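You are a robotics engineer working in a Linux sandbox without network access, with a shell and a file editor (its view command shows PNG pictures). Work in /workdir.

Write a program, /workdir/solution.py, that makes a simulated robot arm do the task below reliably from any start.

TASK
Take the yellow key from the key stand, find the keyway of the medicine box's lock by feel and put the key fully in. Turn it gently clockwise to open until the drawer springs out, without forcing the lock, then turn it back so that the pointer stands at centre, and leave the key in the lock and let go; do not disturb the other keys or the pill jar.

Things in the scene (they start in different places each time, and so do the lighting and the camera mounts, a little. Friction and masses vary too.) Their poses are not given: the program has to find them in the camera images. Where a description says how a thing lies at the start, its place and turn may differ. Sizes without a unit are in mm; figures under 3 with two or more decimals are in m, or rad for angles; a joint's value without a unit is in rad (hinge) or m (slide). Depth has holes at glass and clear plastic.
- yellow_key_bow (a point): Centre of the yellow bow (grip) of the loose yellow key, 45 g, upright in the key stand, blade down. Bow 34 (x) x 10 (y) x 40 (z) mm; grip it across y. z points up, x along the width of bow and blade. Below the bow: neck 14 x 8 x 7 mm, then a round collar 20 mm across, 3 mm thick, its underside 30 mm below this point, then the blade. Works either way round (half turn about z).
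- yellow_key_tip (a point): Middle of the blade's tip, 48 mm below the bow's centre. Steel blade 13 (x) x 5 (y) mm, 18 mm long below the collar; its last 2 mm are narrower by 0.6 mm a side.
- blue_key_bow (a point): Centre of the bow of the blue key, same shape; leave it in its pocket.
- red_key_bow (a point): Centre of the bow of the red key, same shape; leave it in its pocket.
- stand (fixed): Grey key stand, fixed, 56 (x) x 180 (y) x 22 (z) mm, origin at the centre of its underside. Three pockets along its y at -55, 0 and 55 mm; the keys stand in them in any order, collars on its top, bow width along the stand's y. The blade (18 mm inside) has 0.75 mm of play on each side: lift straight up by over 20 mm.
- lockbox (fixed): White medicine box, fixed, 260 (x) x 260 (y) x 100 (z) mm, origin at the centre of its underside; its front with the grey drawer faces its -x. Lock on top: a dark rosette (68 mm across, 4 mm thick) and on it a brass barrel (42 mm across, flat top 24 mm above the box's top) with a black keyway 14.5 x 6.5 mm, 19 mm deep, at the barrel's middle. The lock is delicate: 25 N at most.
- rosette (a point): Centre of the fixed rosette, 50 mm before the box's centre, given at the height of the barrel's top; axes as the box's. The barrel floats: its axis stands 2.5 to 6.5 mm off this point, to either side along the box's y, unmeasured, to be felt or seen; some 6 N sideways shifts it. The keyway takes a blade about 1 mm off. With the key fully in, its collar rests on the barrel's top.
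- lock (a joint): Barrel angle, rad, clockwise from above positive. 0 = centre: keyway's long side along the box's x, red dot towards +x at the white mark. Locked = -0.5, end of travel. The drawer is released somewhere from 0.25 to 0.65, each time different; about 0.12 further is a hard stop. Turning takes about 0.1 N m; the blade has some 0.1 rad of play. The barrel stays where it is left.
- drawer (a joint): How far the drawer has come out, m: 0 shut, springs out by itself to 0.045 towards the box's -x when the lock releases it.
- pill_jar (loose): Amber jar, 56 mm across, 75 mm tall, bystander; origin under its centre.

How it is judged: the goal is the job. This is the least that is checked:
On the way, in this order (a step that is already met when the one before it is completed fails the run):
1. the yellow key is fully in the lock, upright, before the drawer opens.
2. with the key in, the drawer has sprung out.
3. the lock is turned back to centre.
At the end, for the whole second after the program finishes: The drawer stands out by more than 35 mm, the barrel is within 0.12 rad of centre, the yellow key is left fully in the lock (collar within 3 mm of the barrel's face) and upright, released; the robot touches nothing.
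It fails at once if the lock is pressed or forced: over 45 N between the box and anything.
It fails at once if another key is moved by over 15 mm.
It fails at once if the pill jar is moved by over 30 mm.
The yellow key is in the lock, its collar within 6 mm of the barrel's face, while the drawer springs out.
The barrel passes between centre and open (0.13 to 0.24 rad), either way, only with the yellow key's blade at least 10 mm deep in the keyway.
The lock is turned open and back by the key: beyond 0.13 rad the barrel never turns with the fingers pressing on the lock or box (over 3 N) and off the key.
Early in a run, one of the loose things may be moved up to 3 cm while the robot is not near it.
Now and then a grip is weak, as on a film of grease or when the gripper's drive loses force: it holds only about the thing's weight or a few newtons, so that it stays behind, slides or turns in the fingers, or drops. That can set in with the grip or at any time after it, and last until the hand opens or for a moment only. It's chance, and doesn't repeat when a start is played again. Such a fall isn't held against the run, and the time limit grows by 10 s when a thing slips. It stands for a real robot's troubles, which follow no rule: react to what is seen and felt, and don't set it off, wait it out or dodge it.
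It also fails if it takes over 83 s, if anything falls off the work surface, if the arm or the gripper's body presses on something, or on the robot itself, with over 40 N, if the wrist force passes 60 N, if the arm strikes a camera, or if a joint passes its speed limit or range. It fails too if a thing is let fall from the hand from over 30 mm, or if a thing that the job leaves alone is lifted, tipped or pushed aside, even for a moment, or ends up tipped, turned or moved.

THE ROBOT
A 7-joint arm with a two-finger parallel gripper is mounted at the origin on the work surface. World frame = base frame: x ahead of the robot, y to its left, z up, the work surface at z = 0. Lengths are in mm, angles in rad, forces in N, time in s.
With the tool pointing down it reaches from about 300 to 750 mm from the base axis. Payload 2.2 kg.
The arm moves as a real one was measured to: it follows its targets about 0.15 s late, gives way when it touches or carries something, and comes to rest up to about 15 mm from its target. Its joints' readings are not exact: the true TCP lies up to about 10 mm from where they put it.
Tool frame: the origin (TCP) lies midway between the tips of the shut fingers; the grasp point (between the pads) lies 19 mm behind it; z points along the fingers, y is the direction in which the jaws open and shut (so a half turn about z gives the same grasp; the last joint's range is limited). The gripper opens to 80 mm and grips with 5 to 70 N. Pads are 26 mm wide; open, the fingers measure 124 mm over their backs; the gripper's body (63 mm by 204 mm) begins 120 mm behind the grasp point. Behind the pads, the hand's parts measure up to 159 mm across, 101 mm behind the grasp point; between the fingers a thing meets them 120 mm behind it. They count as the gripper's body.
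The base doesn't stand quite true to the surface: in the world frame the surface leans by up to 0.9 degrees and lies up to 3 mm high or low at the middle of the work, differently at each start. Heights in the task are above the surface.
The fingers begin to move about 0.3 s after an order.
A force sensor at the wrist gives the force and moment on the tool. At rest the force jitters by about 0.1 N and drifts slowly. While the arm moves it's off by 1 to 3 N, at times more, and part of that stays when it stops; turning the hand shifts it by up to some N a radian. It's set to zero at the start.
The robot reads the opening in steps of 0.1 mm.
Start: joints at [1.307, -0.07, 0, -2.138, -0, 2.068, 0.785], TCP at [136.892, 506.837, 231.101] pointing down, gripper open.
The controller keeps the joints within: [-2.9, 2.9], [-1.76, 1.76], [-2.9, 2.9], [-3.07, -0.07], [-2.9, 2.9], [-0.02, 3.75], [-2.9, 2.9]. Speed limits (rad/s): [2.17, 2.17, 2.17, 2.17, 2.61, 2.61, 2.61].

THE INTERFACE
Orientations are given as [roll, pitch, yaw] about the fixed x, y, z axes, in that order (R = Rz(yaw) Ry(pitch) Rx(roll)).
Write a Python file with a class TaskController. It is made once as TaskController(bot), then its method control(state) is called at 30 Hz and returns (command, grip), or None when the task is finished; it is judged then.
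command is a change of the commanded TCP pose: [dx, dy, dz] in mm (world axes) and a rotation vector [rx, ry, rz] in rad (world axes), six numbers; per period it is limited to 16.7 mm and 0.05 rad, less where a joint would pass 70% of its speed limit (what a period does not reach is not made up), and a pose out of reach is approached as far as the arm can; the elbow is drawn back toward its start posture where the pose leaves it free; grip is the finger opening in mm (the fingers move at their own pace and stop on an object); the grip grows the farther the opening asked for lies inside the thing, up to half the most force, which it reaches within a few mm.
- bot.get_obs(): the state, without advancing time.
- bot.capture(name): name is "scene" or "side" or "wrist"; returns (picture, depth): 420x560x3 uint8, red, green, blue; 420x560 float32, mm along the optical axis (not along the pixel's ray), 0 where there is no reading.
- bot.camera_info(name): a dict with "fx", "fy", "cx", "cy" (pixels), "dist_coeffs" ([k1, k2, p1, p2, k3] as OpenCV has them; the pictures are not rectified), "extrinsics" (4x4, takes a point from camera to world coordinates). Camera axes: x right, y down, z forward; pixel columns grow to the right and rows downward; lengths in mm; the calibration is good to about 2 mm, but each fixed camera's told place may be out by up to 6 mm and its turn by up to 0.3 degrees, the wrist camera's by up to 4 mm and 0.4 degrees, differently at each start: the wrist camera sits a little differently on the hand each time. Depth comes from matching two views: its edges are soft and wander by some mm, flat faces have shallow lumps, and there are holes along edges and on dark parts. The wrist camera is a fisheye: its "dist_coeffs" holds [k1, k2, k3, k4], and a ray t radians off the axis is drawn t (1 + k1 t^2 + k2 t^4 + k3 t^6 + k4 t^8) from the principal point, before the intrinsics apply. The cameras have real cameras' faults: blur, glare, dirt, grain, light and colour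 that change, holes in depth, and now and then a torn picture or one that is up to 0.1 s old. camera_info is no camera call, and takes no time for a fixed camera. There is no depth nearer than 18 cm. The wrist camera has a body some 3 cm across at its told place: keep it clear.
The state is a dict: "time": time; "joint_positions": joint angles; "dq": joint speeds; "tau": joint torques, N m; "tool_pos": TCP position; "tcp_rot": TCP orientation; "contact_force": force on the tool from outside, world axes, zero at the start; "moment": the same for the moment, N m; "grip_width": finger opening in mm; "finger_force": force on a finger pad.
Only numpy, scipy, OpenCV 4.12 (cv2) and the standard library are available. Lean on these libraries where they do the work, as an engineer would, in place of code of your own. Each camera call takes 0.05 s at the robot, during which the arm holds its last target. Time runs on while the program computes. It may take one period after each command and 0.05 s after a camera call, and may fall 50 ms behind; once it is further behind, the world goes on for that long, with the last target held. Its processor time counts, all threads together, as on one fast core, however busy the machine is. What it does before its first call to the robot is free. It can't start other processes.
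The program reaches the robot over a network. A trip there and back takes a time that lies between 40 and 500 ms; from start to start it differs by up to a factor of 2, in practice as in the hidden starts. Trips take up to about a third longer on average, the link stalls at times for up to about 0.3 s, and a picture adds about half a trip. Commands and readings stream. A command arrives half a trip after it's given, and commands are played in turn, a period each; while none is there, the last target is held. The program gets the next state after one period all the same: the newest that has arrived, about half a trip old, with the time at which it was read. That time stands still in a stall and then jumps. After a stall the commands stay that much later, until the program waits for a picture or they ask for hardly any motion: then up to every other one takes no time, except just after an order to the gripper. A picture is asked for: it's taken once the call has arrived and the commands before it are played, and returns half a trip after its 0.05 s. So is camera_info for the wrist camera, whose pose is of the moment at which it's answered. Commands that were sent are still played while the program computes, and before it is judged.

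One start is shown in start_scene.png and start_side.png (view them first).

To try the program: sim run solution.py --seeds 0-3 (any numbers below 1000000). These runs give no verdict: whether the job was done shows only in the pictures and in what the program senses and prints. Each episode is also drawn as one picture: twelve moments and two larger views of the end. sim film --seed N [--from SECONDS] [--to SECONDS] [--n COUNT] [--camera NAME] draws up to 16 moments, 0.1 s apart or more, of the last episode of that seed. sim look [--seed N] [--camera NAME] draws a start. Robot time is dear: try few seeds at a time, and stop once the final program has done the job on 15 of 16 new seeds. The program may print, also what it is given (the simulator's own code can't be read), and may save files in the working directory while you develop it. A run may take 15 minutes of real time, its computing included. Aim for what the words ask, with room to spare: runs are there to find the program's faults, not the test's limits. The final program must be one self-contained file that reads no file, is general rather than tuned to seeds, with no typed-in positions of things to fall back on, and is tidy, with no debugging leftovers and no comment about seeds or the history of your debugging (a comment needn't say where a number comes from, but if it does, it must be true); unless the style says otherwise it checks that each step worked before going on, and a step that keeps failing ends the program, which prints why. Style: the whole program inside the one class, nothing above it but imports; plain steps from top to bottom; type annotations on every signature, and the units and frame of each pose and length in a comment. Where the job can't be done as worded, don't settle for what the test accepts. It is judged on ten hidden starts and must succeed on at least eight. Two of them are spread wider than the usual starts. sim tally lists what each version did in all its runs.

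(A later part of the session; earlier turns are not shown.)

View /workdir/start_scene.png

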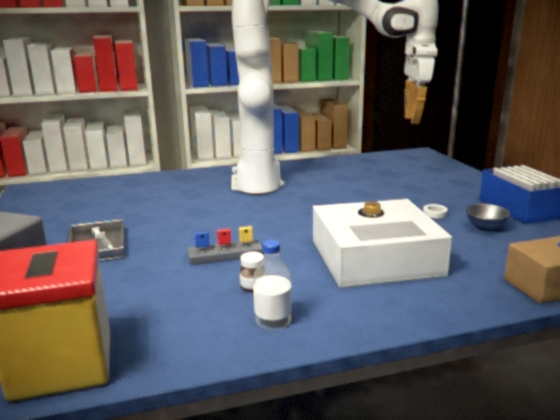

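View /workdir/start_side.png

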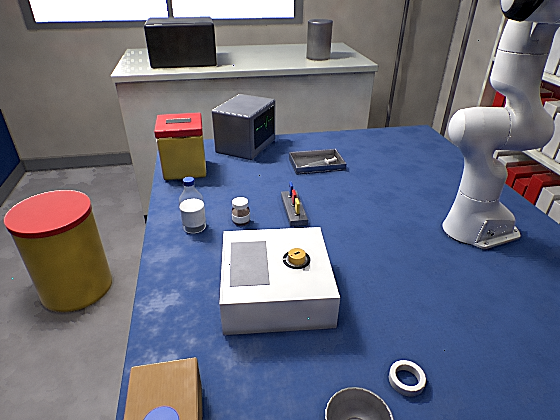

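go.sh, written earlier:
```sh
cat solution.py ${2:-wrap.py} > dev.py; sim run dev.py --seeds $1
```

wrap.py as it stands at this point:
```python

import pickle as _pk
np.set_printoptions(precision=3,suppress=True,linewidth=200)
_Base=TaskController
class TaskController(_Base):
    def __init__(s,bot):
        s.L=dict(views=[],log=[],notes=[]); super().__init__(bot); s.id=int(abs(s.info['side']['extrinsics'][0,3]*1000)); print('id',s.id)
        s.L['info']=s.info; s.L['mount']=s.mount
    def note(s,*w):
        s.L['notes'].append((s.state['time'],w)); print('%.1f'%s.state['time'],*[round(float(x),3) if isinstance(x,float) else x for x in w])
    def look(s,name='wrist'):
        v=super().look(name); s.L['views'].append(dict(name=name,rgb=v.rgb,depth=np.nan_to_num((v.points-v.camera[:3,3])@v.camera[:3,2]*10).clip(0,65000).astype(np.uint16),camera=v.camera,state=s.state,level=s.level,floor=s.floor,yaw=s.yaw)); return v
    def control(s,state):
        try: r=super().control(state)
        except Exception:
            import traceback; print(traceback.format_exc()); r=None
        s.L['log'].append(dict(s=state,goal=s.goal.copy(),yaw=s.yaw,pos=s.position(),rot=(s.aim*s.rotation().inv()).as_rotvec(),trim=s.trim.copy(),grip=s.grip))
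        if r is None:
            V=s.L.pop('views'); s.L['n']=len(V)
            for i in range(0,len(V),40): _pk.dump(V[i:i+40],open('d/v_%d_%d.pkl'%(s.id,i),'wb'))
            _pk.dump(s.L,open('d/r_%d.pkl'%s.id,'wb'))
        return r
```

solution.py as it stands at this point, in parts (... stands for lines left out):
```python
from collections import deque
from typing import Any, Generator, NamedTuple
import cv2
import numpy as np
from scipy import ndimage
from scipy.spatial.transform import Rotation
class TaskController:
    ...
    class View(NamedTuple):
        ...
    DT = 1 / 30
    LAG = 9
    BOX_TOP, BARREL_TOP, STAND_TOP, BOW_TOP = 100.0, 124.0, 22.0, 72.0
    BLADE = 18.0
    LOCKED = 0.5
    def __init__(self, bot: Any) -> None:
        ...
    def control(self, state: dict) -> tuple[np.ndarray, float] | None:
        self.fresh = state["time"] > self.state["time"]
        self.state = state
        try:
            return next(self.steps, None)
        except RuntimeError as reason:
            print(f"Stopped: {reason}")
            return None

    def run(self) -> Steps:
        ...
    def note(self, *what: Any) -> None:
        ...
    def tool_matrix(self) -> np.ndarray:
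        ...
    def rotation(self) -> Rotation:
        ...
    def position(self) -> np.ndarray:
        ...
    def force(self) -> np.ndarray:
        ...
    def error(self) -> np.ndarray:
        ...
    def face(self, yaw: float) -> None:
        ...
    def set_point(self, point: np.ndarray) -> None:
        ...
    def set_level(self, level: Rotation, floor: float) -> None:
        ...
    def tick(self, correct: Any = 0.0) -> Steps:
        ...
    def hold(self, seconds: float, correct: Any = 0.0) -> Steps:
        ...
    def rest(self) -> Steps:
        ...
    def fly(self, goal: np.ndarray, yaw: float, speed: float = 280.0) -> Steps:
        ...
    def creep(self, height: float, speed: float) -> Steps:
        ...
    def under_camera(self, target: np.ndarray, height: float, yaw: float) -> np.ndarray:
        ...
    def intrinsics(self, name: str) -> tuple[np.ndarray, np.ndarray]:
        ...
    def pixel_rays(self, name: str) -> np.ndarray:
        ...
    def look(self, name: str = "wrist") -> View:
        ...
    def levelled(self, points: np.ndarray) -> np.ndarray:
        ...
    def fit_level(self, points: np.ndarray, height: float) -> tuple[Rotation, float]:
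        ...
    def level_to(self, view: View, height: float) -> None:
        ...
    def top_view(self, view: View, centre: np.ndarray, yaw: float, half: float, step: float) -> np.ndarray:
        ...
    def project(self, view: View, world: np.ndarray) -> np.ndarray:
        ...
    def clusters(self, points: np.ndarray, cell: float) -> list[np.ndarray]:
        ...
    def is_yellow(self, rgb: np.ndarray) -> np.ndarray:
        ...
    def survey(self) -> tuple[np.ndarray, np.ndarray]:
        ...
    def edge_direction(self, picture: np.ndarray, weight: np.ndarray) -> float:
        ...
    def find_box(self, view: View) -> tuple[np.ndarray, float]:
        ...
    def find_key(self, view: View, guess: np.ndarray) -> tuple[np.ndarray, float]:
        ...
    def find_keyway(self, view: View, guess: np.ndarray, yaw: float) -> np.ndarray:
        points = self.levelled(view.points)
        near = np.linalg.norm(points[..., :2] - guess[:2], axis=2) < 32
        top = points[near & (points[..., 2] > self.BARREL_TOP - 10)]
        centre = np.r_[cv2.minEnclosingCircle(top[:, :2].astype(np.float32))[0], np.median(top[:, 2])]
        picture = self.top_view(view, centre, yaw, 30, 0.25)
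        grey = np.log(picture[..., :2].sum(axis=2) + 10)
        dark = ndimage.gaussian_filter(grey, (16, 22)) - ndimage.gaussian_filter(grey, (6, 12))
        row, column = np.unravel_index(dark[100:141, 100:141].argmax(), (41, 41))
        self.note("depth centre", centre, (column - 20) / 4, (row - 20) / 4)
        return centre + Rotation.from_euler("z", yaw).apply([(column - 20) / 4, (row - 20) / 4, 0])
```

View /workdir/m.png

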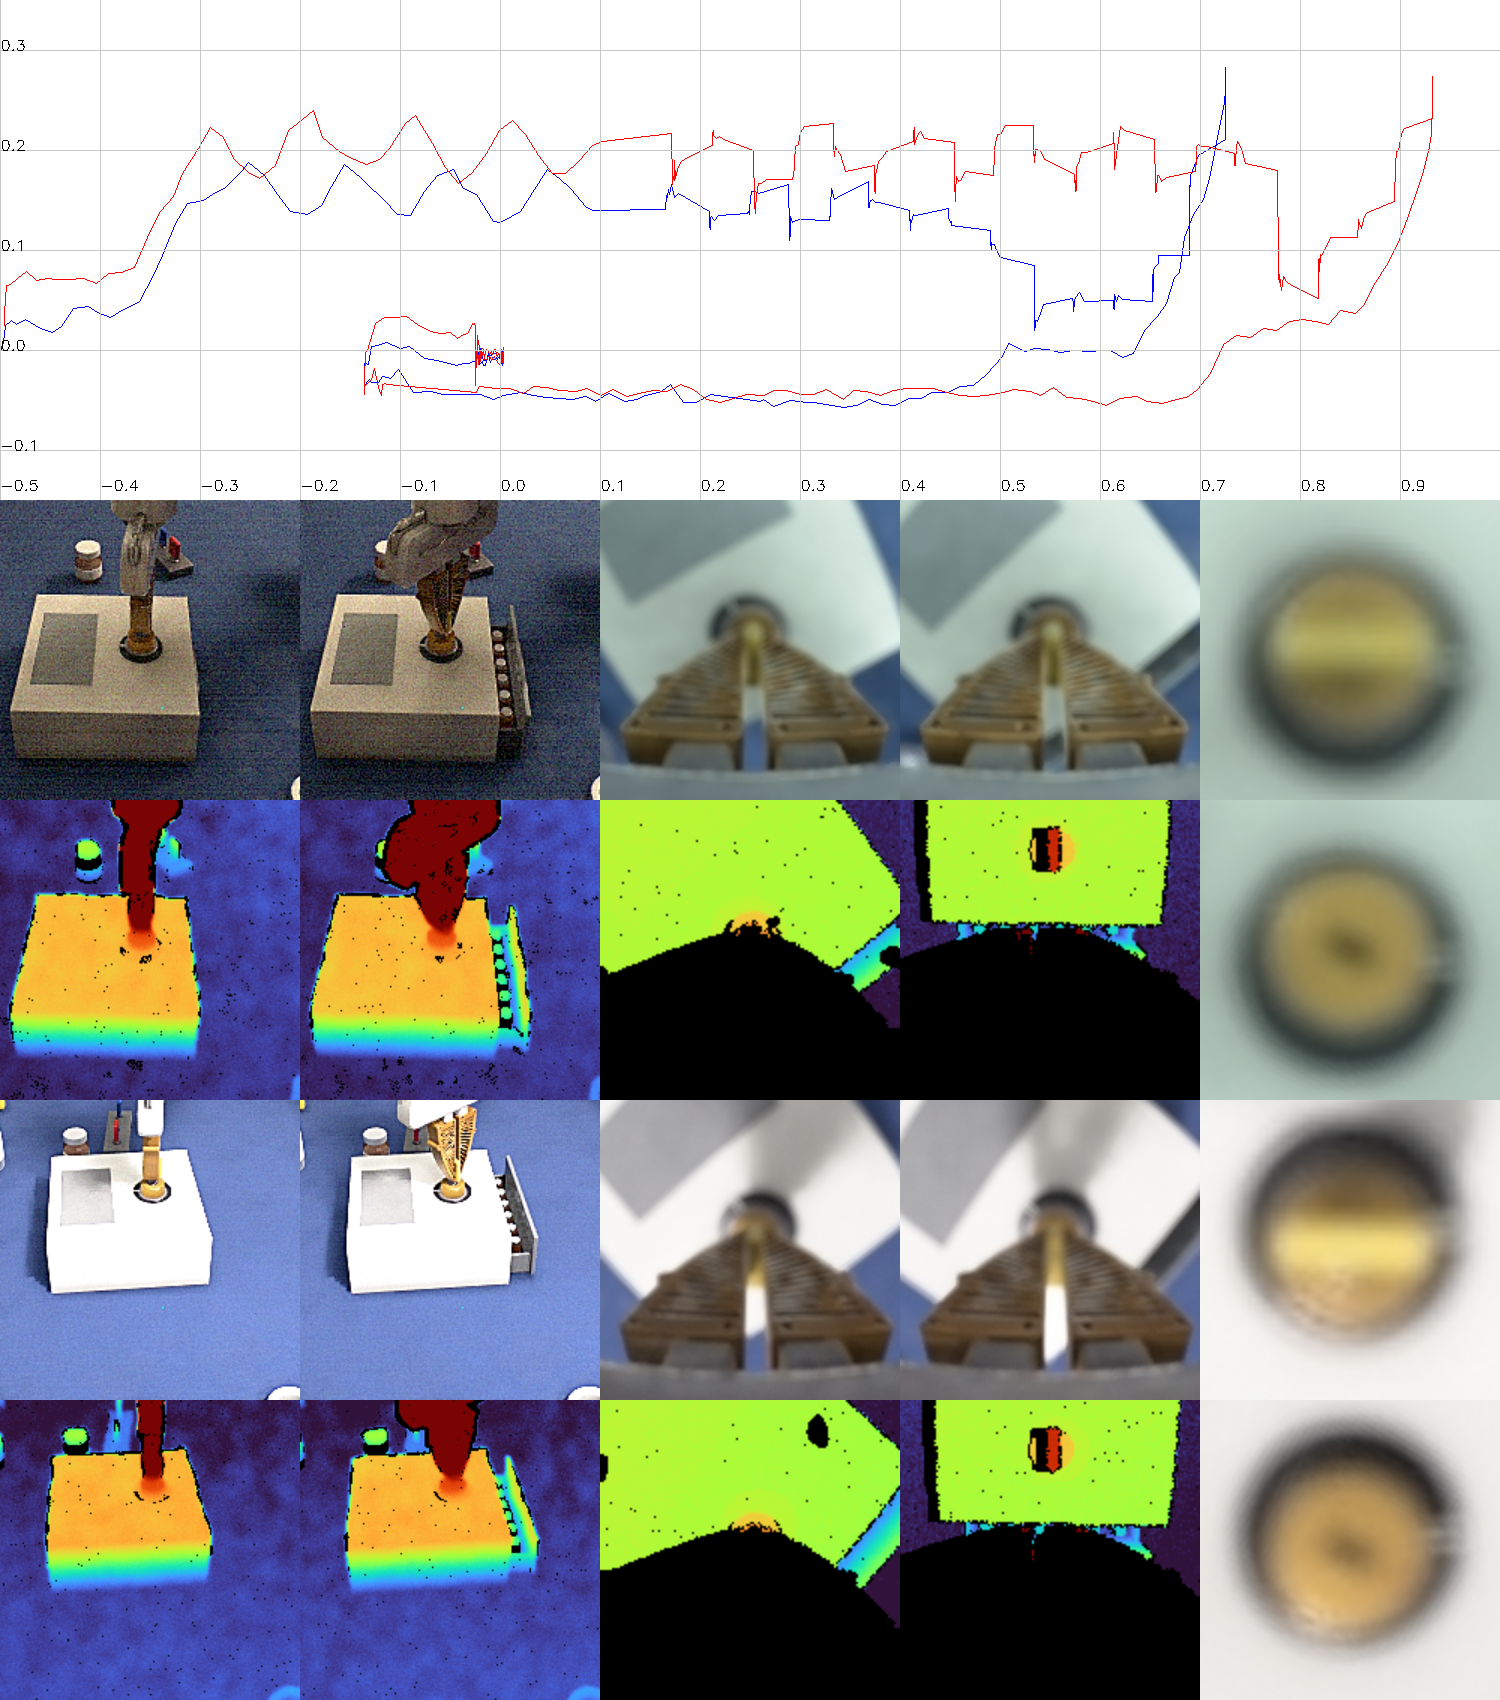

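```bash
cd /workdir; cat > solution.py <<'E'
from collections import deque
from typing import Any, Generator, NamedTuple

import cv2
import numpy as np
from scipy import ndimage
from scipy.spatial.transform import Rotation


class TaskController:
    """Opens the medicine box with the yellow key.

    Lengths are in mm, angles in rad, forces in N, moments in N m and times in s.
    Poses are in the site frame unless a comment says otherwise: the world frame with z counted
    from the work surface, and the hand's tilt corrected, as the wrist camera finds them nearby.
    Yaws run anticlockwise from above; lock angles run clockwise from the box's x axis.
    """

    Steps = Generator[tuple[np.ndarray, float], None, Any]

    class View(NamedTuple):
        name: str
        rgb: np.ndarray
        points: np.ndarray  # mm, one per pixel, NaN without depth; world frame for a fixed camera
        camera: np.ndarray  # 4x4, camera to the frame of the points, mm

    DT = 1 / 30  # s
    # Heights above the work surface, mm.
    STAND_TOP, BOX_TOP, BARREL_TOP = 22.0, 100.0, 124.0
    CARRY = 180.0
    # The key, mm: the blade's length, and the heights of collar top and bow top over the collar's seat.
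    BLADE, COLLAR, BOW = 18.0, 3.0, 50.0
    # Lock angles, rad; PLAY is how far the hand leads the barrel while turning it.
    LOCKED, FIRST_RELEASE, LAST_STOP, PLAY = -0.5, 0.25, 0.77, 0.11
    # Finger openings, mm.
    OPEN, LOOSE, SHUT = 30.0, 14.0, 0.0

    def __init__(self, bot: Any) -> None:
        self.bot = bot
        self.info = {name: bot.camera_info(name) for name in ("scene", "side", "wrist")}
        self.rays = {name: self.pixel_rays(name) for name in self.info}
        self.state = bot.get_obs()
        self.fresh = True  # False while the link stalls
        self.tilt, self.floor = Rotation.identity(), 0.0  # site frame: turn of the hand, mm of height
        self.point = np.zeros(3)  # the steered point, tool frame, mm
        self.mount = np.linalg.inv(self.tool_matrix()) @ self.info["wrist"]["extrinsics"]  # tool frame, mm
        self.goal = self.position()  # where the steered point should be, mm
        self.yaw = float(self.state["tcp_rot"][2])
        self.trim = np.zeros(6)  # added to the goal against joint friction, mm and rad
        self.sent = (self.position(), self.rotation())  # commanded TCP pose, world frame, mm
        self.zero = np.zeros(3)  # force reading without contact, N
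        self.grip = self.OPEN
        self.steps = self.run()

    def control(self, state: dict) -> tuple[np.ndarray, float] | None:
        self.fresh = state["time"] > self.state["time"]
        self.state = state
        try:
            return next(self.steps, None)
        except RuntimeError as reason:
            print(f"Stopped: {reason}")
            return None

    def note(self, *what: Any) -> None:
        pass

    # ------------------------------------------------------------------ the job

    def run(self) -> Steps:
        self.survey()
        yield from self.measure_box()
        for _ in range(4):
            if (yield from self.take_key()) and (yield from self.insert_key()):
                break
        else:
            raise RuntimeError("the key could not be brought into the lock")
        yield from self.unlock()
        for _ in range(3):
            yield from self.centre_lock()
            yield from self.let_go()
            if (yield from self.inspect()):
                print("Done: drawer out, lock at centre, key left in.")
                return
        raise RuntimeError("the key does not stay fully in with the lock at centre")

    def survey(self) -> None:
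        """Finds the box and the yellow key roughly (world xy, mm) with the fixed cameras."""
        for _ in range(3):
            tops, yellows = [], []
            for name in ("scene", "side"):
                view = self.look(name)
                reach = np.linalg.norm(view.points[..., :2], axis=2)
                near = (reach > 250) & (reach < 850)
                points, colours = view.points[near], view.rgb[near]
                points[:, 2] -= np.c_[points[:, :2], np.ones(len(points))] @ self.fit_plane(points[::5], 0.0)
                top = np.abs(points[:, 2] - self.BOX_TOP) < 8
                white = np.median(colours[top], axis=0)
                yellow = self.yellowness(colours * (white.mean() / white)) > 0.2
                tops.append(points[top])
                yellows.append(points[yellow & (points[:, 2] > self.STAND_TOP + 6)])
            boxes = [c for c in self.clusters(np.vstack(tops), 6) if 220 < self.rectangle(c)[2] < 320]
            keys = [c for c in self.clusters(np.vstack(yellows), 10)
                    if len(c) > 12 and np.percentile(c[:, 2], 95) < 85 and self.rectangle(c)[1] < 110]
            self.note("survey", [self.rectangle(c) for c in boxes], [(len(c), np.median(c, 0)) for c in keys])
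            if boxes and keys:
                self.box = self.rectangle(boxes[0])[0]
                self.key = np.median(keys[0][:, :2], axis=0)
                return
        raise RuntimeError("the fixed cameras do not show both the box and the yellow key")

    def measure_box(self) -> Steps:
        """Measures the box's centre and yaw and the barrel's place from above."""
        yield from self.view_from(self.box, 240.0, self.bearing(self.box))
        for _ in range(4):
            view = self.level_on(self.BOX_TOP)
            points = view.points.reshape(-1, 3)
            tops = self.clusters(points[np.abs(points[:, 2] - self.BOX_TOP) < 4], 6)
            centre, length, width, edge = self.rectangle(tops[0])
            inside = np.linalg.norm(points[:, :2] - centre, axis=1) < 90
            barrels = self.clusters(points[inside & (np.abs(points[:, 2] - self.BARREL_TOP) < 6)], 4)
            if barrels and len(barrels[0]) > 40 and 245 < width <= length < 275:
                break
        else:
            raise RuntimeError("the wrist camera does not show the box and its barrel")
        self.box = centre
        self.barrel = np.r_[barrels[0][:, :2].mean(axis=0), self.BARREL_TOP]
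        self.box_yaw = self.nearest(edge, self.bearing(centre - self.barrel[:2]), np.pi / 2)
        # The hand's yaw with the lock at centre: of the two, the one farther from the last joint's limits.
        self.centre_yaw = self.nearest(self.box_yaw, self.bearing(self.barrel) + 1.0, np.pi)
        self.box_site = (self.tilt, self.floor)
        self.note("box", self.barrel, self.box_yaw, self.centre_yaw, length, width)

    def take_key(self) -> Steps:
        """Takes the key out of the stand; returns whether it came along."""
        self.grip = self.OPEN
        self.steer(np.zeros(3))
        # The camera's side of the hand faces the box, which keeps the fingers away from it.
        yaw = self.nearest(self.bearing(self.box - self.key), self.bearing(self.key) + 0.8, 2 * np.pi)
        yield from self.view_from(self.key, self.CARRY, yaw)
        self.level_on(0.0)
        self.key, edge = self.find_bow()
        yaw = self.nearest(edge, yaw, np.pi)
        yield from self.view_from(self.key, self.STAND_TOP + self.BOW + 25, yaw)
        self.key = np.mean([self.find_bow()[0] for _ in range(2)], axis=0)
        yield from self.fly(np.r_[self.key, self.goal[2]], yaw)
        yield from self.grasp(self.STAND_TOP)
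        tip = self.rotation().inv().apply(np.r_[self.key, self.position()[2] - self.COLLAR - self.BLADE] - self.position())
        self.height_error = self.position()[2] - self.STAND_TOP - self.COLLAR
        self.note("tip", tip, self.height_error)
        self.look()
        if not self.gripping():
            self.grip = self.OPEN
            yield from self.hold(0.7)
        yield from self.slide_to(self.STAND_TOP + self.COLLAR + self.BLADE + 15, 50.0)
        self.steer(tip)
        yield from self.fly(np.r_[self.key, self.CARRY - tip[2]], yaw)
        self.note("lifted", self.state["grip_width"], self.state["finger_force"])
        return self.holding()

    def insert_key(self) -> Steps:
        """Carries the key to the lock and feels it into the keyway; returns False if it was lost."""
        self.tilt, self.floor = self.box_site
        yaw = self.centre_yaw - self.LOCKED
        yield from self.view_from(self.barrel, self.goal[2], yaw)
        self.barrel = np.mean([self.find_keyway() for _ in range(2)], axis=0)
        self.note("keyway", self.barrel)
        for _ in range(3):
            if not self.holding():
                return False
            yield from self.fly(np.r_[self.barrel[:2], self.goal[2]], yaw)
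            yield from self.hold(0.2)
            if (yield from self.feel_in()):
                return True
            yield from self.slide_to(self.BARREL_TOP + 30, 40.0, False)
        raise RuntimeError("the blade does not go into the keyway")

    def feel_in(self) -> Steps:
        """Sets the blade down on the barrel, rubs it into the keyway and pushes it home."""
        face = self.barrel[2] + self.height_error  # height of the tip when it rests on the barrel, mm
        yield from self.touch(face - 6, 22.0)
        self.note("touch", self.position() - self.barrel, face - self.barrel[2])
        if self.position()[2] > face - 4:
            face = self.position()[2]
        for reach in (4.0, 4.0, 6.0, 6.0, 8.0, 8.0):
            if not self.holding():
                return False
            if self.position()[2] < face - 4 or (yield from self.sweep(reach)):
                self.note("caught", self.position() - self.barrel)
                yield from self.push_home(face - self.BLADE)
                self.note("pushed", self.position() - self.barrel, face - self.position()[2], self.force())
                if self.position()[2] < face - self.BLADE + 2.5:
                    if face > self.barrel[2] + self.height_error + 5 or not self.gripping():
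                        yield from self.regrip()
                    return True
                if self.position()[2] < self.barrel[2] + self.height_error - 4:
                    return False
                face = self.position()[2]
        return False

    def sweep(self, reach: float) -> Steps:
        """Rubs the blade across the keyway's place, to `reach` mm past it; True once the blade drops.

        The arm sticks most along its own radius, so the blade creeps one way along that
        while it swings across.
        """
        along = np.r_[self.barrel[:2], 0] / np.linalg.norm(self.barrel[:2])
        along *= np.copysign(1, along @ (self.barrel - self.position()))
        across = np.cross([0, 0, 1], along)
        middle, swing = self.goal @ across, reach + 2
        track = deque(maxlen=27)  # the tip's offsets from the keyway over one swing, mm
        for count in range(round(8 / self.DT)):
            offset = self.position() - self.barrel
            track.append([offset @ along, offset @ across, offset[2]])
            past = np.array(track)
            if past[:, 2].max() - offset[2] > 2.0:
                return True
            if past[-1, 0] > reach or not self.holding():
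                break
            stuck = past[-1, 0] - past[-10:, 0].min() < 0.3
            speed = 10.0 if stuck else 8.0 if past[-1, 0] < -reach - 2 else 3.0
            middle -= 1.2 * self.DT * past[:, 1].mean()
            if len(track) == track.maxlen:
                swing = min(swing + self.DT * (reach - np.ptp(past[:, 1]) / 2), 16.0)
            side = middle + swing * np.sin(2 * np.pi * count / track.maxlen)
            self.goal += along * speed * self.DT + across * (side - self.goal @ across)
            yield from self.press(5.0, False)
        self.note("swept", self.position() - self.barrel, swing)
        return False

    def push_home(self, seat: float) -> Steps:
        """Pushes the blade down to the height `seat` (mm), giving way sideways and wiggling if it binds."""
        yaw, heights = self.yaw, deque(maxlen=10)
        for count in range(round(4.5 / self.DT)):
            if self.fresh:
                heights.append(self.position()[2])
            stopped = len(heights) == 10 and np.ptp(heights) < 0.3 and self.force()[2] > 4.5
            if stopped and heights[-1] < seat + 2.5:
                break
            binding = count * self.DT > 2
            self.yaw = yaw + binding * 0.05 * np.sin(2 * np.pi * count * self.DT)
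            yield from self.press(10.0 if binding else 7.0, True)
        self.yaw = yaw
        for _ in range(round(0.7 / self.DT)):
            yield from self.press(2.5, True)

    def unlock(self) -> Steps:
        """Turns clockwise until the latch lets go, and makes sure by sight that the drawer is out."""
        self.shut_counts = {name: self.drawer_count(self.look(name)) for name in ("side", "scene")}
        self.shut_counts["wrist"] = 0
        idle = self.state["moment"][2]
        loads = []  # moments while the barrel works against the latch, N m
        regrips = 0
        while True:
            angle, moment = self.hand_angle(), self.state["moment"][2] - idle
            if not self.gripping():
                regrips += 1
                if regrips > 3:
                    raise RuntimeError("the grip keeps failing while the key is turned")
                yield from self.regrip()
                continue
            if self.fresh and angle > self.LOCKED + 0.3:
                loads.append(moment)
            late = angle > self.FIRST_RELEASE and len(loads) > 10
            slack = late and moment < 0.55 * np.median(loads)
            blocked = moment > (np.percentile(loads, 90) + 0.07 if late else 0.35)
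            at_end = angle > self.LAST_STOP + 2 * self.PLAY
            if slack or blocked or at_end:
                self.note("check", angle, moment, np.median(loads), np.max(loads), slack, blocked, self.force())
                self.yaw = self.centre_yaw - angle + 0.03 * blocked
                yield from self.hold(0.3)
                if self.drawer_out():
                    return
                if blocked or at_end:
                    raise RuntimeError("the lock turns no further and the drawer has not come out")
                self.yaw -= 0.04
                yield from self.hold(0.3)
            early = self.centre_yaw - self.yaw < self.FIRST_RELEASE + self.PLAY
            self.yaw -= self.fresh * (0.4 if early else 0.15) * self.DT
            yield from self.tick()

    def centre_lock(self) -> Steps:
        """Turns back until the barrel, which trails the hand by the blade's play, stands at centre."""
        for _ in range(round(12 / self.DT)):
            if not self.gripping():
                yield from self.regrip()
            left = self.hand_angle() + self.PLAY
            if left < 0.01:
                self.note("centred", self.hand_angle(), self.state["moment"][2], self.force())
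                return
            lead = self.yaw - self.centre_yaw - self.PLAY
            self.yaw += self.fresh * (0.5 if lead < 0 else 0.06) * self.DT
            yield from self.tick()
        raise RuntimeError("the lock does not turn back to centre")

    def let_go(self) -> Steps:
        self.yaw -= 0.03
        self.grip = self.OPEN
        yield from self.wait_for_fingers()
        self.steer(np.zeros(3))
        self.goal = self.position()
        yield from self.slide_to(self.BARREL_TOP + self.BOW + 25, 70.0)

    def inspect(self) -> Steps:
        """Looks at the result from above. If it is not right, takes hold of the key again and returns False."""
        yield from self.view_from(self.barrel, self.BARREL_TOP + self.BOW + 35, self.yaw)
        points = np.vstack([self.look().points.reshape(-1, 3) for _ in range(3)])
        near = np.linalg.norm(points[:, :2] - self.barrel[:2], axis=1) < 30
        bow = points[near & (np.abs(points[:, 2] - self.BARREL_TOP - self.BOW - 5) < 15)]
        if len(bow) < 30:
            raise RuntimeError("the key is not seen standing in the lock")
        if not self.drawer_out():
            raise RuntimeError("the drawer is not seen to be out")
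        proud = np.median(bow[:, 2]) - self.barrel[2] - self.BOW
        axis = np.linalg.eigh(np.cov(bow[:, :2].T))[1][:, -1]
        yaw = self.nearest(self.bearing(axis), self.centre_yaw, np.pi)
        angle = self.centre_yaw - yaw + self.PLAY
        self.note("inspect", proud, angle, len(bow))
        if proud < 3 and angle < 0.12:
            return True
        yield from self.fly(np.r_[np.median(bow[:, :2], axis=0), self.goal[2]], yaw)
        yield from self.grasp(self.BARREL_TOP)
        return False

    # ------------------------------------------------------------------ the hand

    def holding(self) -> bool:
        """Whether the bow is between the fingers."""
        return 5.0 < self.state["grip_width"] < self.OPEN - 5

    def gripping(self) -> bool:
        """Whether the bow is held flat and firmly."""
        return 5.0 < self.state["grip_width"] < 11.0 and self.state["finger_force"] > 15.0

    def hand_angle(self) -> float:
        """The hand's measured turn as a lock angle, rad."""
        return self.nearest(self.centre_yaw - self.bearing(self.rotation().apply([1, 0, 0])), 0.0, 2 * np.pi)

    def wait_for_fingers(self) -> Steps:
        yield from self.hold(0.5)
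        widths = deque(maxlen=5)
        for _ in range(round(2 / self.DT)):
            if self.fresh:
                widths.append(self.state["grip_width"])
            arrived = abs(self.state["grip_width"] - self.grip) < 1
            if arrived or self.grip == self.SHUT and len(widths) == 5 and max(widths) < 11 and np.ptp(widths) < 0.15:
                return
            yield from self.tick()

    def grasp(self, seat: float) -> Steps:
        """Grips from above the key whose collar sits at the height `seat` (mm).

        The fingertips are set down on the collar first, so that a push cannot shift the key in the hand.
        """
        self.zero = self.state["contact_force"].copy()
        yield from self.slide_to(seat + self.BOW - 20, 45.0)
        self.grip = self.LOOSE
        yield from self.slide_to(seat + self.COLLAR + 10, 30.0)
        yield from self.touch(seat - 8, 15.0)
        self.note("collar", self.position() - self.goal, self.position()[2] - seat, self.state["grip_width"], self.force())
        self.grip = self.SHUT
        for _ in range(round(0.4 / self.DT)):
            yield from self.press(2.5, False)
        yield from self.wait_for_fingers()
        self.note("gripped", self.position() - self.goal, self.state["grip_width"], self.state["finger_force"], self.force())

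    def regrip(self) -> Steps:
        """Opens and shuts the fingers on the key in the lock, after it has slipped."""
        self.note("regrip", self.state["grip_width"], self.state["finger_force"], self.hand_angle())
        if not self.holding():
            raise RuntimeError("the key has left the fingers at the lock")
        # A bow that has prised the 26 mm pads apart trails the hand by this angle.
        trail = max(self.state["grip_width"] - 10, 0) / 26
        self.yaw = self.centre_yaw - self.hand_angle() + np.copysign(trail, self.state["moment"][2])
        self.grip = self.OPEN
        point = self.point
        self.steer(np.zeros(3))
        self.goal[2] = self.position()[2] + 12
        yield from self.wait_for_fingers()
        self.goal[:2] = self.position()[:2]
        yield from self.grasp(self.BARREL_TOP)
        self.steer(point)

    # ------------------------------------------------------------------ the arm

    def rotation(self) -> Rotation:
        return self.tilt * Rotation.from_euler("xyz", self.state["tcp_rot"])

    def position(self) -> np.ndarray:
        """The steered point as measured, mm."""
        return self.state["tool_pos"] - [0, 0, self.floor] + self.rotation().apply(self.point)

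    def tool_matrix(self) -> np.ndarray:
        """The TCP's measured pose, 4x4, mm."""
        pose = np.eye(4)
        pose[:3, :3] = self.rotation().as_matrix()
        pose[:3, 3] = self.state["tool_pos"] - [0, 0, self.floor]
        return pose

    def force(self) -> np.ndarray:
        return self.state["contact_force"] - self.zero

    def aim(self, yaw: float) -> Rotation:
        return Rotation.from_euler("xyz", [np.pi, 0, yaw])

    def steer(self, point: np.ndarray) -> None:
        """Makes `point` (tool frame, mm) the steered point, without moving the hand."""
        self.goal = self.goal + self.aim(self.yaw).apply(point - self.point)
        self.point = point

    def tick(self, correct: bool = False) -> Steps:
        """Commands the goal for one period; `correct` trims out the sideways and angular error."""
        if np.linalg.norm(self.force()) > 24:
            raise RuntimeError("the hand has met an unexpected force")
        if correct and self.fresh:
            turn = (self.aim(self.yaw) * self.rotation().inv()).as_rotvec()
            error = np.r_[2.0 * (self.goal - self.position())[:2], 0, 1.0 * turn]
            limit = np.array([12, 12, 0, 0.04, 0.04, 0.04])
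            self.trim = np.clip(self.trim + self.DT * error, -limit, limit)
        rotation = Rotation.from_rotvec(self.trim[3:]) * self.aim(self.yaw)
        tcp = self.goal + self.trim[:3] + [0, 0, self.floor] - rotation.apply(self.point)  # world frame
        shift = tcp - self.sent[0]
        turn = (self.tilt.inv() * rotation * self.sent[1].inv()).as_rotvec()
        shift *= 16.0 / max(np.linalg.norm(shift), 16.0)
        turn *= 0.04 / max(np.linalg.norm(turn), 0.04)
        self.sent = (self.sent[0] + shift, Rotation.from_rotvec(turn) * self.sent[1])
        yield np.r_[shift, turn], self.grip

    def hold(self, seconds: float) -> Steps:
        for _ in range(round(seconds / self.DT)):
            yield from self.tick()

    def fly(self, goal: np.ndarray, yaw: float) -> Steps:
        """Moves the steered point smoothly through free space to `goal` (mm)."""
        start, start_yaw, trim = self.goal, self.yaw, self.trim
        twist = max(abs(yaw - start_yaw), abs(yaw - start_yaw - self.bearing(goal) + self.bearing(start)))
        seconds = 0.35 + max(np.linalg.norm(goal - start) / 280, twist / 1.1)
        for time in np.linspace(0, 1, round(seconds / self.DT) + 1)[1:]:
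            share = time * time * (3 - 2 * time)
            self.goal = start + share * (goal - start)
            self.yaw = start_yaw + share * (yaw - start_yaw)
            self.trim = (1 - share) * trim
            yield from self.tick()

    def view_from(self, target: np.ndarray, height: float, yaw: float) -> Steps:
        """Brings the wrist camera to rest straight over `target` (mm), the steered point at `height` (mm)."""
        offset = self.aim(yaw).apply(self.mount[:3, 3] - self.point)
        yield from self.fly(np.r_[target[:2] - offset[:2], height], yaw)
        yield from self.hold(0.25)
        places = deque(maxlen=5)
        for _ in range(round(1.5 / self.DT)):
            if self.fresh:
                places.append(self.position())
            if len(places) == 5 and np.ptp(places, axis=0).max() < 0.4:
                break
            yield from self.tick()
        self.zero = self.state["contact_force"].copy()

    def slide_to(self, height: float, speed: float, correct: bool = True) -> Steps:
        """Moves straight up or down to `height` (mm) at `speed` (mm/s)."""
        while abs(height - self.goal[2]) > 1e-6:
            self.goal[2] += np.clip(height - self.goal[2], -speed * self.DT, speed * self.DT)
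            yield from self.tick(correct)

    def touch(self, lowest: float, speed: float) -> Steps:
        """Goes down at `speed` (mm/s) until something is felt or the height `lowest` (mm) is passed."""
        felt = 0
        while felt < 3 and self.position()[2] > lowest and self.goal[2] > lowest - 25:
            if self.fresh:
                felt = felt + 1 if self.force()[2] > 2.5 else 0
                self.goal[2] -= speed * self.DT * (felt == 0)
            yield from self.tick(felt == 0)

    def press(self, force: float, give: bool) -> Steps:
        """One period of pressing down with `force` (N); with `give`, yielding to sideways force."""
        if self.fresh:
            excess = self.force() - [0, 0, force]
            self.goal = self.goal + self.DT * np.clip(3.0 * excess * [give, give, 1], -20, 20)
        yield from self.tick()

    # ------------------------------------------------------------------ the cameras

    def intrinsics(self, name: str) -> tuple[np.ndarray, np.ndarray]:
        info = self.info[name]
        matrix = np.array([[info["fx"], 0, info["cx"]], [0, info["fy"], info["cy"]], [0, 0, 1]])
        return matrix, np.asarray(info["dist_coeffs"], float)

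    def pixel_rays(self, name: str) -> np.ndarray:
        """Each pixel's ray at unit depth, camera frame."""
        pixels = np.dstack(np.meshgrid(np.arange(560.0), np.arange(420.0))).reshape(-1, 1, 2)
        undistort = cv2.fisheye.undistortPoints if name == "wrist" else cv2.undistortPoints
        flat = undistort(pixels, *self.intrinsics(name)).reshape(420, 560, 2)
        return np.dstack([flat, np.ones((420, 560))])

    def look(self, name: str = "wrist") -> View:
        rgb, depth = self.bot.capture(name)
        self.state = self.bot.get_obs()
        camera = self.tool_matrix() @ self.mount if name == "wrist" else self.info[name]["extrinsics"]
        seen = np.where(depth > 0, depth, np.nan)[..., None] * self.rays[name]
        return self.View(name, rgb, seen @ camera[:3, :3].T + camera[:3, 3], camera)

    def level_on(self, height: float) -> View:
        """Sets the site frame by the flat face of known `height` (mm) under the camera; returns a view in it."""
        view = self.look()
        points = view.points[np.linalg.norm(view.points[..., :2] - view.camera[:2, 3], axis=2) < 220]
        plane = self.fit_plane(points, height)
        self.tilt = Rotation.align_vectors([[0, 0, 1]], [[-plane[0], -plane[1], 1]])[0] * self.tilt
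        self.floor += plane @ np.r_[self.state["tool_pos"][:2], 1] - height
        self.note("level", self.tilt.as_rotvec(), self.floor)
        return self.look()

    def top_view(self, view: View, centre: np.ndarray, yaw: float, half: float, step: float) -> np.ndarray:
        """The wrist picture on the level plane through `centre`: `step` mm a pixel, `half` mm each way.

        Columns run along `yaw`, rows along the direction a quarter turn anticlockwise from it.
        """
        x, y = np.meshgrid(*[np.arange(-half, half + step / 2, step)] * 2)
        grid = centre + Rotation.from_euler("z", yaw).apply(np.c_[x.ravel(), y.ravel(), np.zeros(x.size)])
        local = (grid - view.camera[:3, 3]) @ view.camera[:3, :3]
        pixels = cv2.fisheye.distortPoints((local[:, :2] / local[:, 2:])[:, None], *self.intrinsics("wrist"))
        pixels = pixels.reshape(*x.shape, 2).astype(np.float32)
        return cv2.remap(view.rgb.astype(np.float32), pixels, None, cv2.INTER_CUBIC).clip(0, 255)

    def find_bow(self) -> tuple[np.ndarray, float]:
        """The yellow bow's place in the stand (xy, mm) and the yaw of its width."""
        for _ in range(4):
            view = self.look()
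            near = np.linalg.norm(view.points[..., :2] - self.key, axis=2) < 170
            faces = self.clusters(view.points[near & (np.abs(view.points[..., 2] - self.STAND_TOP) < 4)], 5)
            stands = [c for c in faces if len(c) > 200 and 48 < self.rectangle(c)[2] < 66]
            if not stands:
                continue
            yaw = self.rectangle(stands[0])[3]
            centre = np.r_[self.key, self.STAND_TOP + self.BOW]
            picture = self.top_view(view, centre, yaw, 50.0, 0.5)
            yellow = picture[..., :2].min(axis=2) - picture[..., 2]
            response = ndimage.uniform_filter(yellow, (16, 60))[40:-40, 40:-40]
            row, column = np.add(np.unravel_index(response.argmax(), response.shape), 40)
            window = np.s_[row - 22:row + 23, max(column - 48, 0):column + 49]
            weight = np.zeros_like(yellow)
            weight[window] = np.clip(yellow[window] / response.max() - 0.4, 0, 0.3)
            self.note("bow", self.rectangle(stands[0]), self.yellowness(picture[row, column]), response.max())
            if self.yellowness(picture[row, column]) > 0.15:
                row, column = ndimage.center_of_mass(weight)
                bow = centre + Rotation.from_euler("z", yaw).apply([column / 2 - 50, row / 2 - 50, 0])
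                self.note("bow at", bow)
                return bow[:2], yaw
        raise RuntimeError("the yellow key is not seen in the stand")

    def find_keyway(self) -> np.ndarray:
        """The keyway's mouth (mm): the barrel's middle by depth, refined by the dark slot."""
        for _ in range(4):
            view = self.look()
            near = np.linalg.norm(view.points[..., :2] - self.barrel[:2], axis=2) < 32
            top = view.points[near & (np.abs(view.points[..., 2] - self.BARREL_TOP) < 8)]
            if len(top) < 100:
                continue
            middle, radius = cv2.minEnclosingCircle(top[:, :2].astype(np.float32))
            if abs(radius - 21) > 3.5:
                continue
            centre = np.r_[middle, np.median(top[:, 2])]
            brightness = np.log(self.top_view(view, centre, self.yaw, 30.0, 0.25)[..., :2].sum(axis=2) + 10)
            slot = ndimage.gaussian_filter(brightness, (16, 22)) - ndimage.gaussian_filter(brightness, (6, 12))
            row, column = np.unravel_index(slot[112:129, 112:129].argmax(), (17, 17))
            self.note("depth centre", centre, radius, column / 4 - 2, row / 4 - 2)
            return centre + Rotation.from_euler("z", self.yaw).apply([column / 4 - 2, row / 4 - 2, 0])
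        raise RuntimeError("the barrel is not seen")

    def drawer_count(self, view: View) -> int:
        """How many of the view's points lie where only the open drawer stands."""
        local = (view.points - np.r_[self.box, 0]) @ Rotation.from_euler("z", self.box_yaw).as_matrix()  # box frame
        points = local[(np.abs(local[..., 0]) < 220) & (np.abs(local[..., 1]) < 110)]
        lid = points[(np.abs(points[:, 0]) < 120) & (np.abs(points[:, 2] - self.BOX_TOP) < 30)]
        points[:, 2] -= np.median(lid[:, 2]) - self.BOX_TOP
        front = np.percentile(points[np.abs(points[:, 2] - self.BOX_TOP) < 5, 0], 0.5) if view.name != "wrist" else -130
        return int(np.sum((np.abs(front - 48 - points[:, 0]) < 18) & (np.abs(points[:, 2] - 60) < 30)))

    def drawer_out(self) -> bool:
        for name in ("wrist", "side", "scene") * 2:
            count = self.drawer_count(self.look(name))
            self.note("drawer", name, count, self.shut_counts[name])
            if count > 2 * self.shut_counts[name] + 40:
                return True
        return False

    # ------------------------------------------------------------------ geometry

    @staticmethod
    def bearing(vector: np.ndarray) -> float:
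        return float(np.arctan2(vector[1], vector[0]))

    @staticmethod
    def nearest(angle: float, target: float, period: float) -> float:
        """`angle` plus the multiple of `period` that brings it nearest to `target`."""
        return target + (angle - target + period / 2) % period - period / 2

    @staticmethod
    def yellowness(rgb: np.ndarray) -> np.ndarray:
        return (rgb[..., :2].min(axis=-1) - rgb[..., 2]) / (rgb.max(axis=-1) + 10)

    @staticmethod
    def fit_plane(points: np.ndarray, height: float) -> np.ndarray:
        """(a, b, c) of the main face z = a x + b y + c among `points` near `height`, mm."""
        design = np.c_[points[:, :2], np.ones(len(points))]
        miss = points[:, 2] - np.median(points[np.abs(points[:, 2] - height) < 35, 2])
        for band in (12, 8, 5, 4):
            near = np.abs(miss) < band
            plane = np.linalg.lstsq(design[near], points[near, 2], rcond=None)[0]
            miss = points[:, 2] - design @ plane
        return plane

    @staticmethod
    def clusters(points: np.ndarray, cell: float) -> list[np.ndarray]:
        """Groups of `points` that hang together on an xy grid of `cell` mm, largest first."""
        if len(points) == 0:
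            return []
        index = tuple(((points[:, :2] - points[:, :2].min(axis=0)) / cell).astype(int).T)
        grid = np.zeros([i.max() + 1 for i in index], bool)
        grid[index] = True
        labels, count = ndimage.label(grid, np.ones((3, 3)))
        labels = labels[index]
        return sorted((points[labels == k + 1] for k in range(count)), key=len, reverse=True)

    @staticmethod
    def rectangle(points: np.ndarray) -> tuple[np.ndarray, float, float, float]:
        """The tightest rectangle round `points` in xy: centre, length and width (mm), yaw of the length."""
        centre, size, angle = cv2.minAreaRect(points[:, :2].astype(np.float32))
        return np.array(centre), max(size), min(size), float(np.radians(angle + 90 * (size[0] < size[1])))
E
sed -i 's/level=s.level/tilt=s.tilt/; s/(s.aim\*/(s.aim(s.yaw)*/' wrap.py; sed -i "s/c.level,/c.tilt,/; s/v\['level'\]/v['tilt']/" ld.py; rm d/v_* d/r_*; sh go.sh 3,6,7
```

```text
seed 3: ran (37.89 s, 0.29 s of it while the program computed)
  peaks (forces smoothed over 0.04 s; joint_speed as a share of its limit): {'wrist_N': 9.63, 'joint_speed': 0.54}
  printed:
    id 721983
    0.4 survey [(array([491.486, 178.899]), 272.06256103515625, 270.7247619628906, 1.623684916732513)] [(219, array([ 442.993, -217.045,   50.454]))]
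    3.4 level [-0.004  0.038  0.   ] 1.079
    3.5 box [446.977 171.932 124.   ] 0.04 0.04 260.477 260.359
    6.5 level [0.017 0.02  0.   ] -0.616
    6.8 bow (array([ 441.069, -226.934]), 180.69171142578125, 56.34423065185547, 1.7175278475847198) 0.2836506 42.036304
    6.8 bow at [ 440.567 -227.146   72.   ]
    8.3 bow (array([ 442.832, -224.571]), 180.10232543945312, 56.27073669433594, 1.7199622764266749) 0.32676277 55.578377
    8.3 bow at [ 443.004 -226.7     72.   ]
    8.4 bow (array([ 442.82 , -225.151]), 180.05044555664062, 56.611106872558594, 1.7188831968424885) 0.33189872 55.60228
    8.4 bow at [ 442.763 -226.683   72.   ]
    11.9 collar [ 0.594 -0.358  5.33 ] 1.33 13.986 [-2.2    0.622  4.081]
    12.9 gripped [ 1.957 -0.302  2.921] 8.064 36.13 [-1.848  0.191  4.83 ]
    12.9 tip [ 0.569 -1.994 20.991] -1.533
    14.7 lifted 8.064 36.158
    18.1 depth centre [446.148 171.19  123.058] 20.825 -0.5 0.0
    18.3 depth centre [446.01  171.37  123.078] 20.821 -0.25 0.25
    18.3 keyway [445.693 171.194 123.068]
    21.2 touch [ 0.713  0.118 -0.706] -1.533
    22.0 caught [-2.445  3.678 -2.942]
    26.5 pushed [ -1.035   2.705 -18.556] 17.85 [-0.119 -0.265  4.759]
    30.6 check 0.569 0.089 0.185 0.217 True False [ 2.679  2.27  -1.208]
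    31.1 drawer wrist 393 0
    33.1 centred -0.102 -0.064 [-1.617 -0.655  3.275]
    36.5 drawer wrist 58 0
    36.5 inspect -0.193 -0.005 256
    Done: drawer out, lock at centre, key left in.
seed 6: ran (9.0 s, 0.12 s of it while the program computed)
  peaks (forces smoothed over 0.04 s; joint_speed as a share of its limit): {'wrist_N': 3.46, 'joint_speed': 0.59}
  printed:
    id 760935
    0.4 survey [(array([562.48 , 178.705]), 275.8792724609375, 274.4142761230469, 3.0584186706372014)] [(173, array([ 599.416, -223.7  ,   55.469]))]
    3.6 level [-0.     0.012  0.   ] 10.904
    3.8 box [521.199 172.703 124.   ] -0.087 -0.087 261.002 259.98
    7.0 level [ 0.022 -0.003  0.   ] 9.277
    7.3 bow (array([ 614.666, -177.045]), 180.46617126464844, 56.20482635498047, 1.2819223112476201) -0.03366623 -6.145517
    7.4 bow (array([ 614.656, -177.065]), 180.36355590820312, 56.156394958496094, 1.281033214917697) -0.021132383 -5.557357
    7.6 bow (array([ 615.014, -175.701]), 182.67715454101562, 56.135196685791016, 1.2796959085763138) -0.058001902 -6.063103
    7.7 bow (array([ 614.562, -177.074]), 180.4281005859375, 56.18947982788086, 1.279951172566798) -0.03899879 -5.9623904
    Stopped: the yellow key is not seen in the stand
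seed 7: ran (47.76 s, 0.31 s of it while the program computed)
  peaks (forces smoothed over 0.04 s; joint_speed as a share of its limit): {'wrist_N': 9.45, 'joint_speed': 0.53}
  printed:
    id 730142
    0.5 survey [(array([593.543,  89.981]), 277.0989074707031, 272.1560974121094, 2.980069669789561)] [(199, array([ 439.876, -281.989,   51.409]))]
    4.1 level [-0.003  0.029  0.   ] 7.128
    4.3 box [556.25   93.784 124.   ] -0.155 -0.155 262.592 258.466
    7.0 level [0.013 0.013 0.   ] 0.998
    7.4 bow (array([ 444.68 , -299.796]), 180.70111083984375, 56.38236999511719, 1.5074616955409046) 0.17271356 24.254911
    7.4 bow at [ 443.538 -300.461   72.   ]
    9.5 bow (array([ 445.788, -297.611]), 180.40130615234375, 56.76185989379883, 1.5117370011968634) 0.23394258 39.725296
    9.5 bow at [ 445.084 -299.286   72.   ]
    9.7 bow (array([ 445.556, -297.435]), 179.9231719970703, 56.62125778198242, 1.5134058710939615) 0.24870019 42.698433
    9.7 bow at [ 444.897 -299.501   72.   ]
    13.3 collar [ 0.702 -0.359  9.111] 2.611 13.986 [ 0.213 -0.036  3.952]
    14.3 gripped [ 2.569 -0.629  4.959] 8.064 37.252 [0.465 0.46  5.593]
    14.3 tip [ 0.539 -2.754 20.979] -0.619
    16.3 lifted 8.064 37.063
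    19.2 depth centre [555.943  94.841 123.144] 21.007 -0.25 0.0
    19.4 depth centre [555.704  94.438 122.866] 20.857 -0.25 0.0
    19.4 keyway [555.588  94.555 123.005]
    22.2 touch [ 1.55   0.212 -0.232] -0.619
    23.5 caught [-2.262 -1.033 -2.502]
    28.7 pushed [ -2.725   1.254 -11.819] 11.587 [1.921 1.165 0.317]
    32.3 touch [-3.908  0.486 -0.468] -0.619
    32.4 caught [-2.674  0.574 -2.688]
    34.2 pushed [ -1.297   2.631 -18.016] 17.548 [-0.991 -0.266  3.463]
    39.6 check 0.702 0.075 0.148 0.192 True False [1.592 1.029 0.426]
    40.1 drawer wrist 40 0
    40.3 drawer side 479 0
    42.3 centred -0.103 -0.057 [-1.505 -1.337  2.519]
    46.4 drawer wrist 55 0
    46.4 inspect 0.039 0.055 273
    Done: drawer out, lock at centre, key left in.
seed 3 drawn, picture: /workdir/pics/film_14_3.png
seed 6 drawn, picture: /workdir/pics/film_14_6.png
seed 7 drawn, picture: /workdir/pics/film_14_7.png
3 run
```

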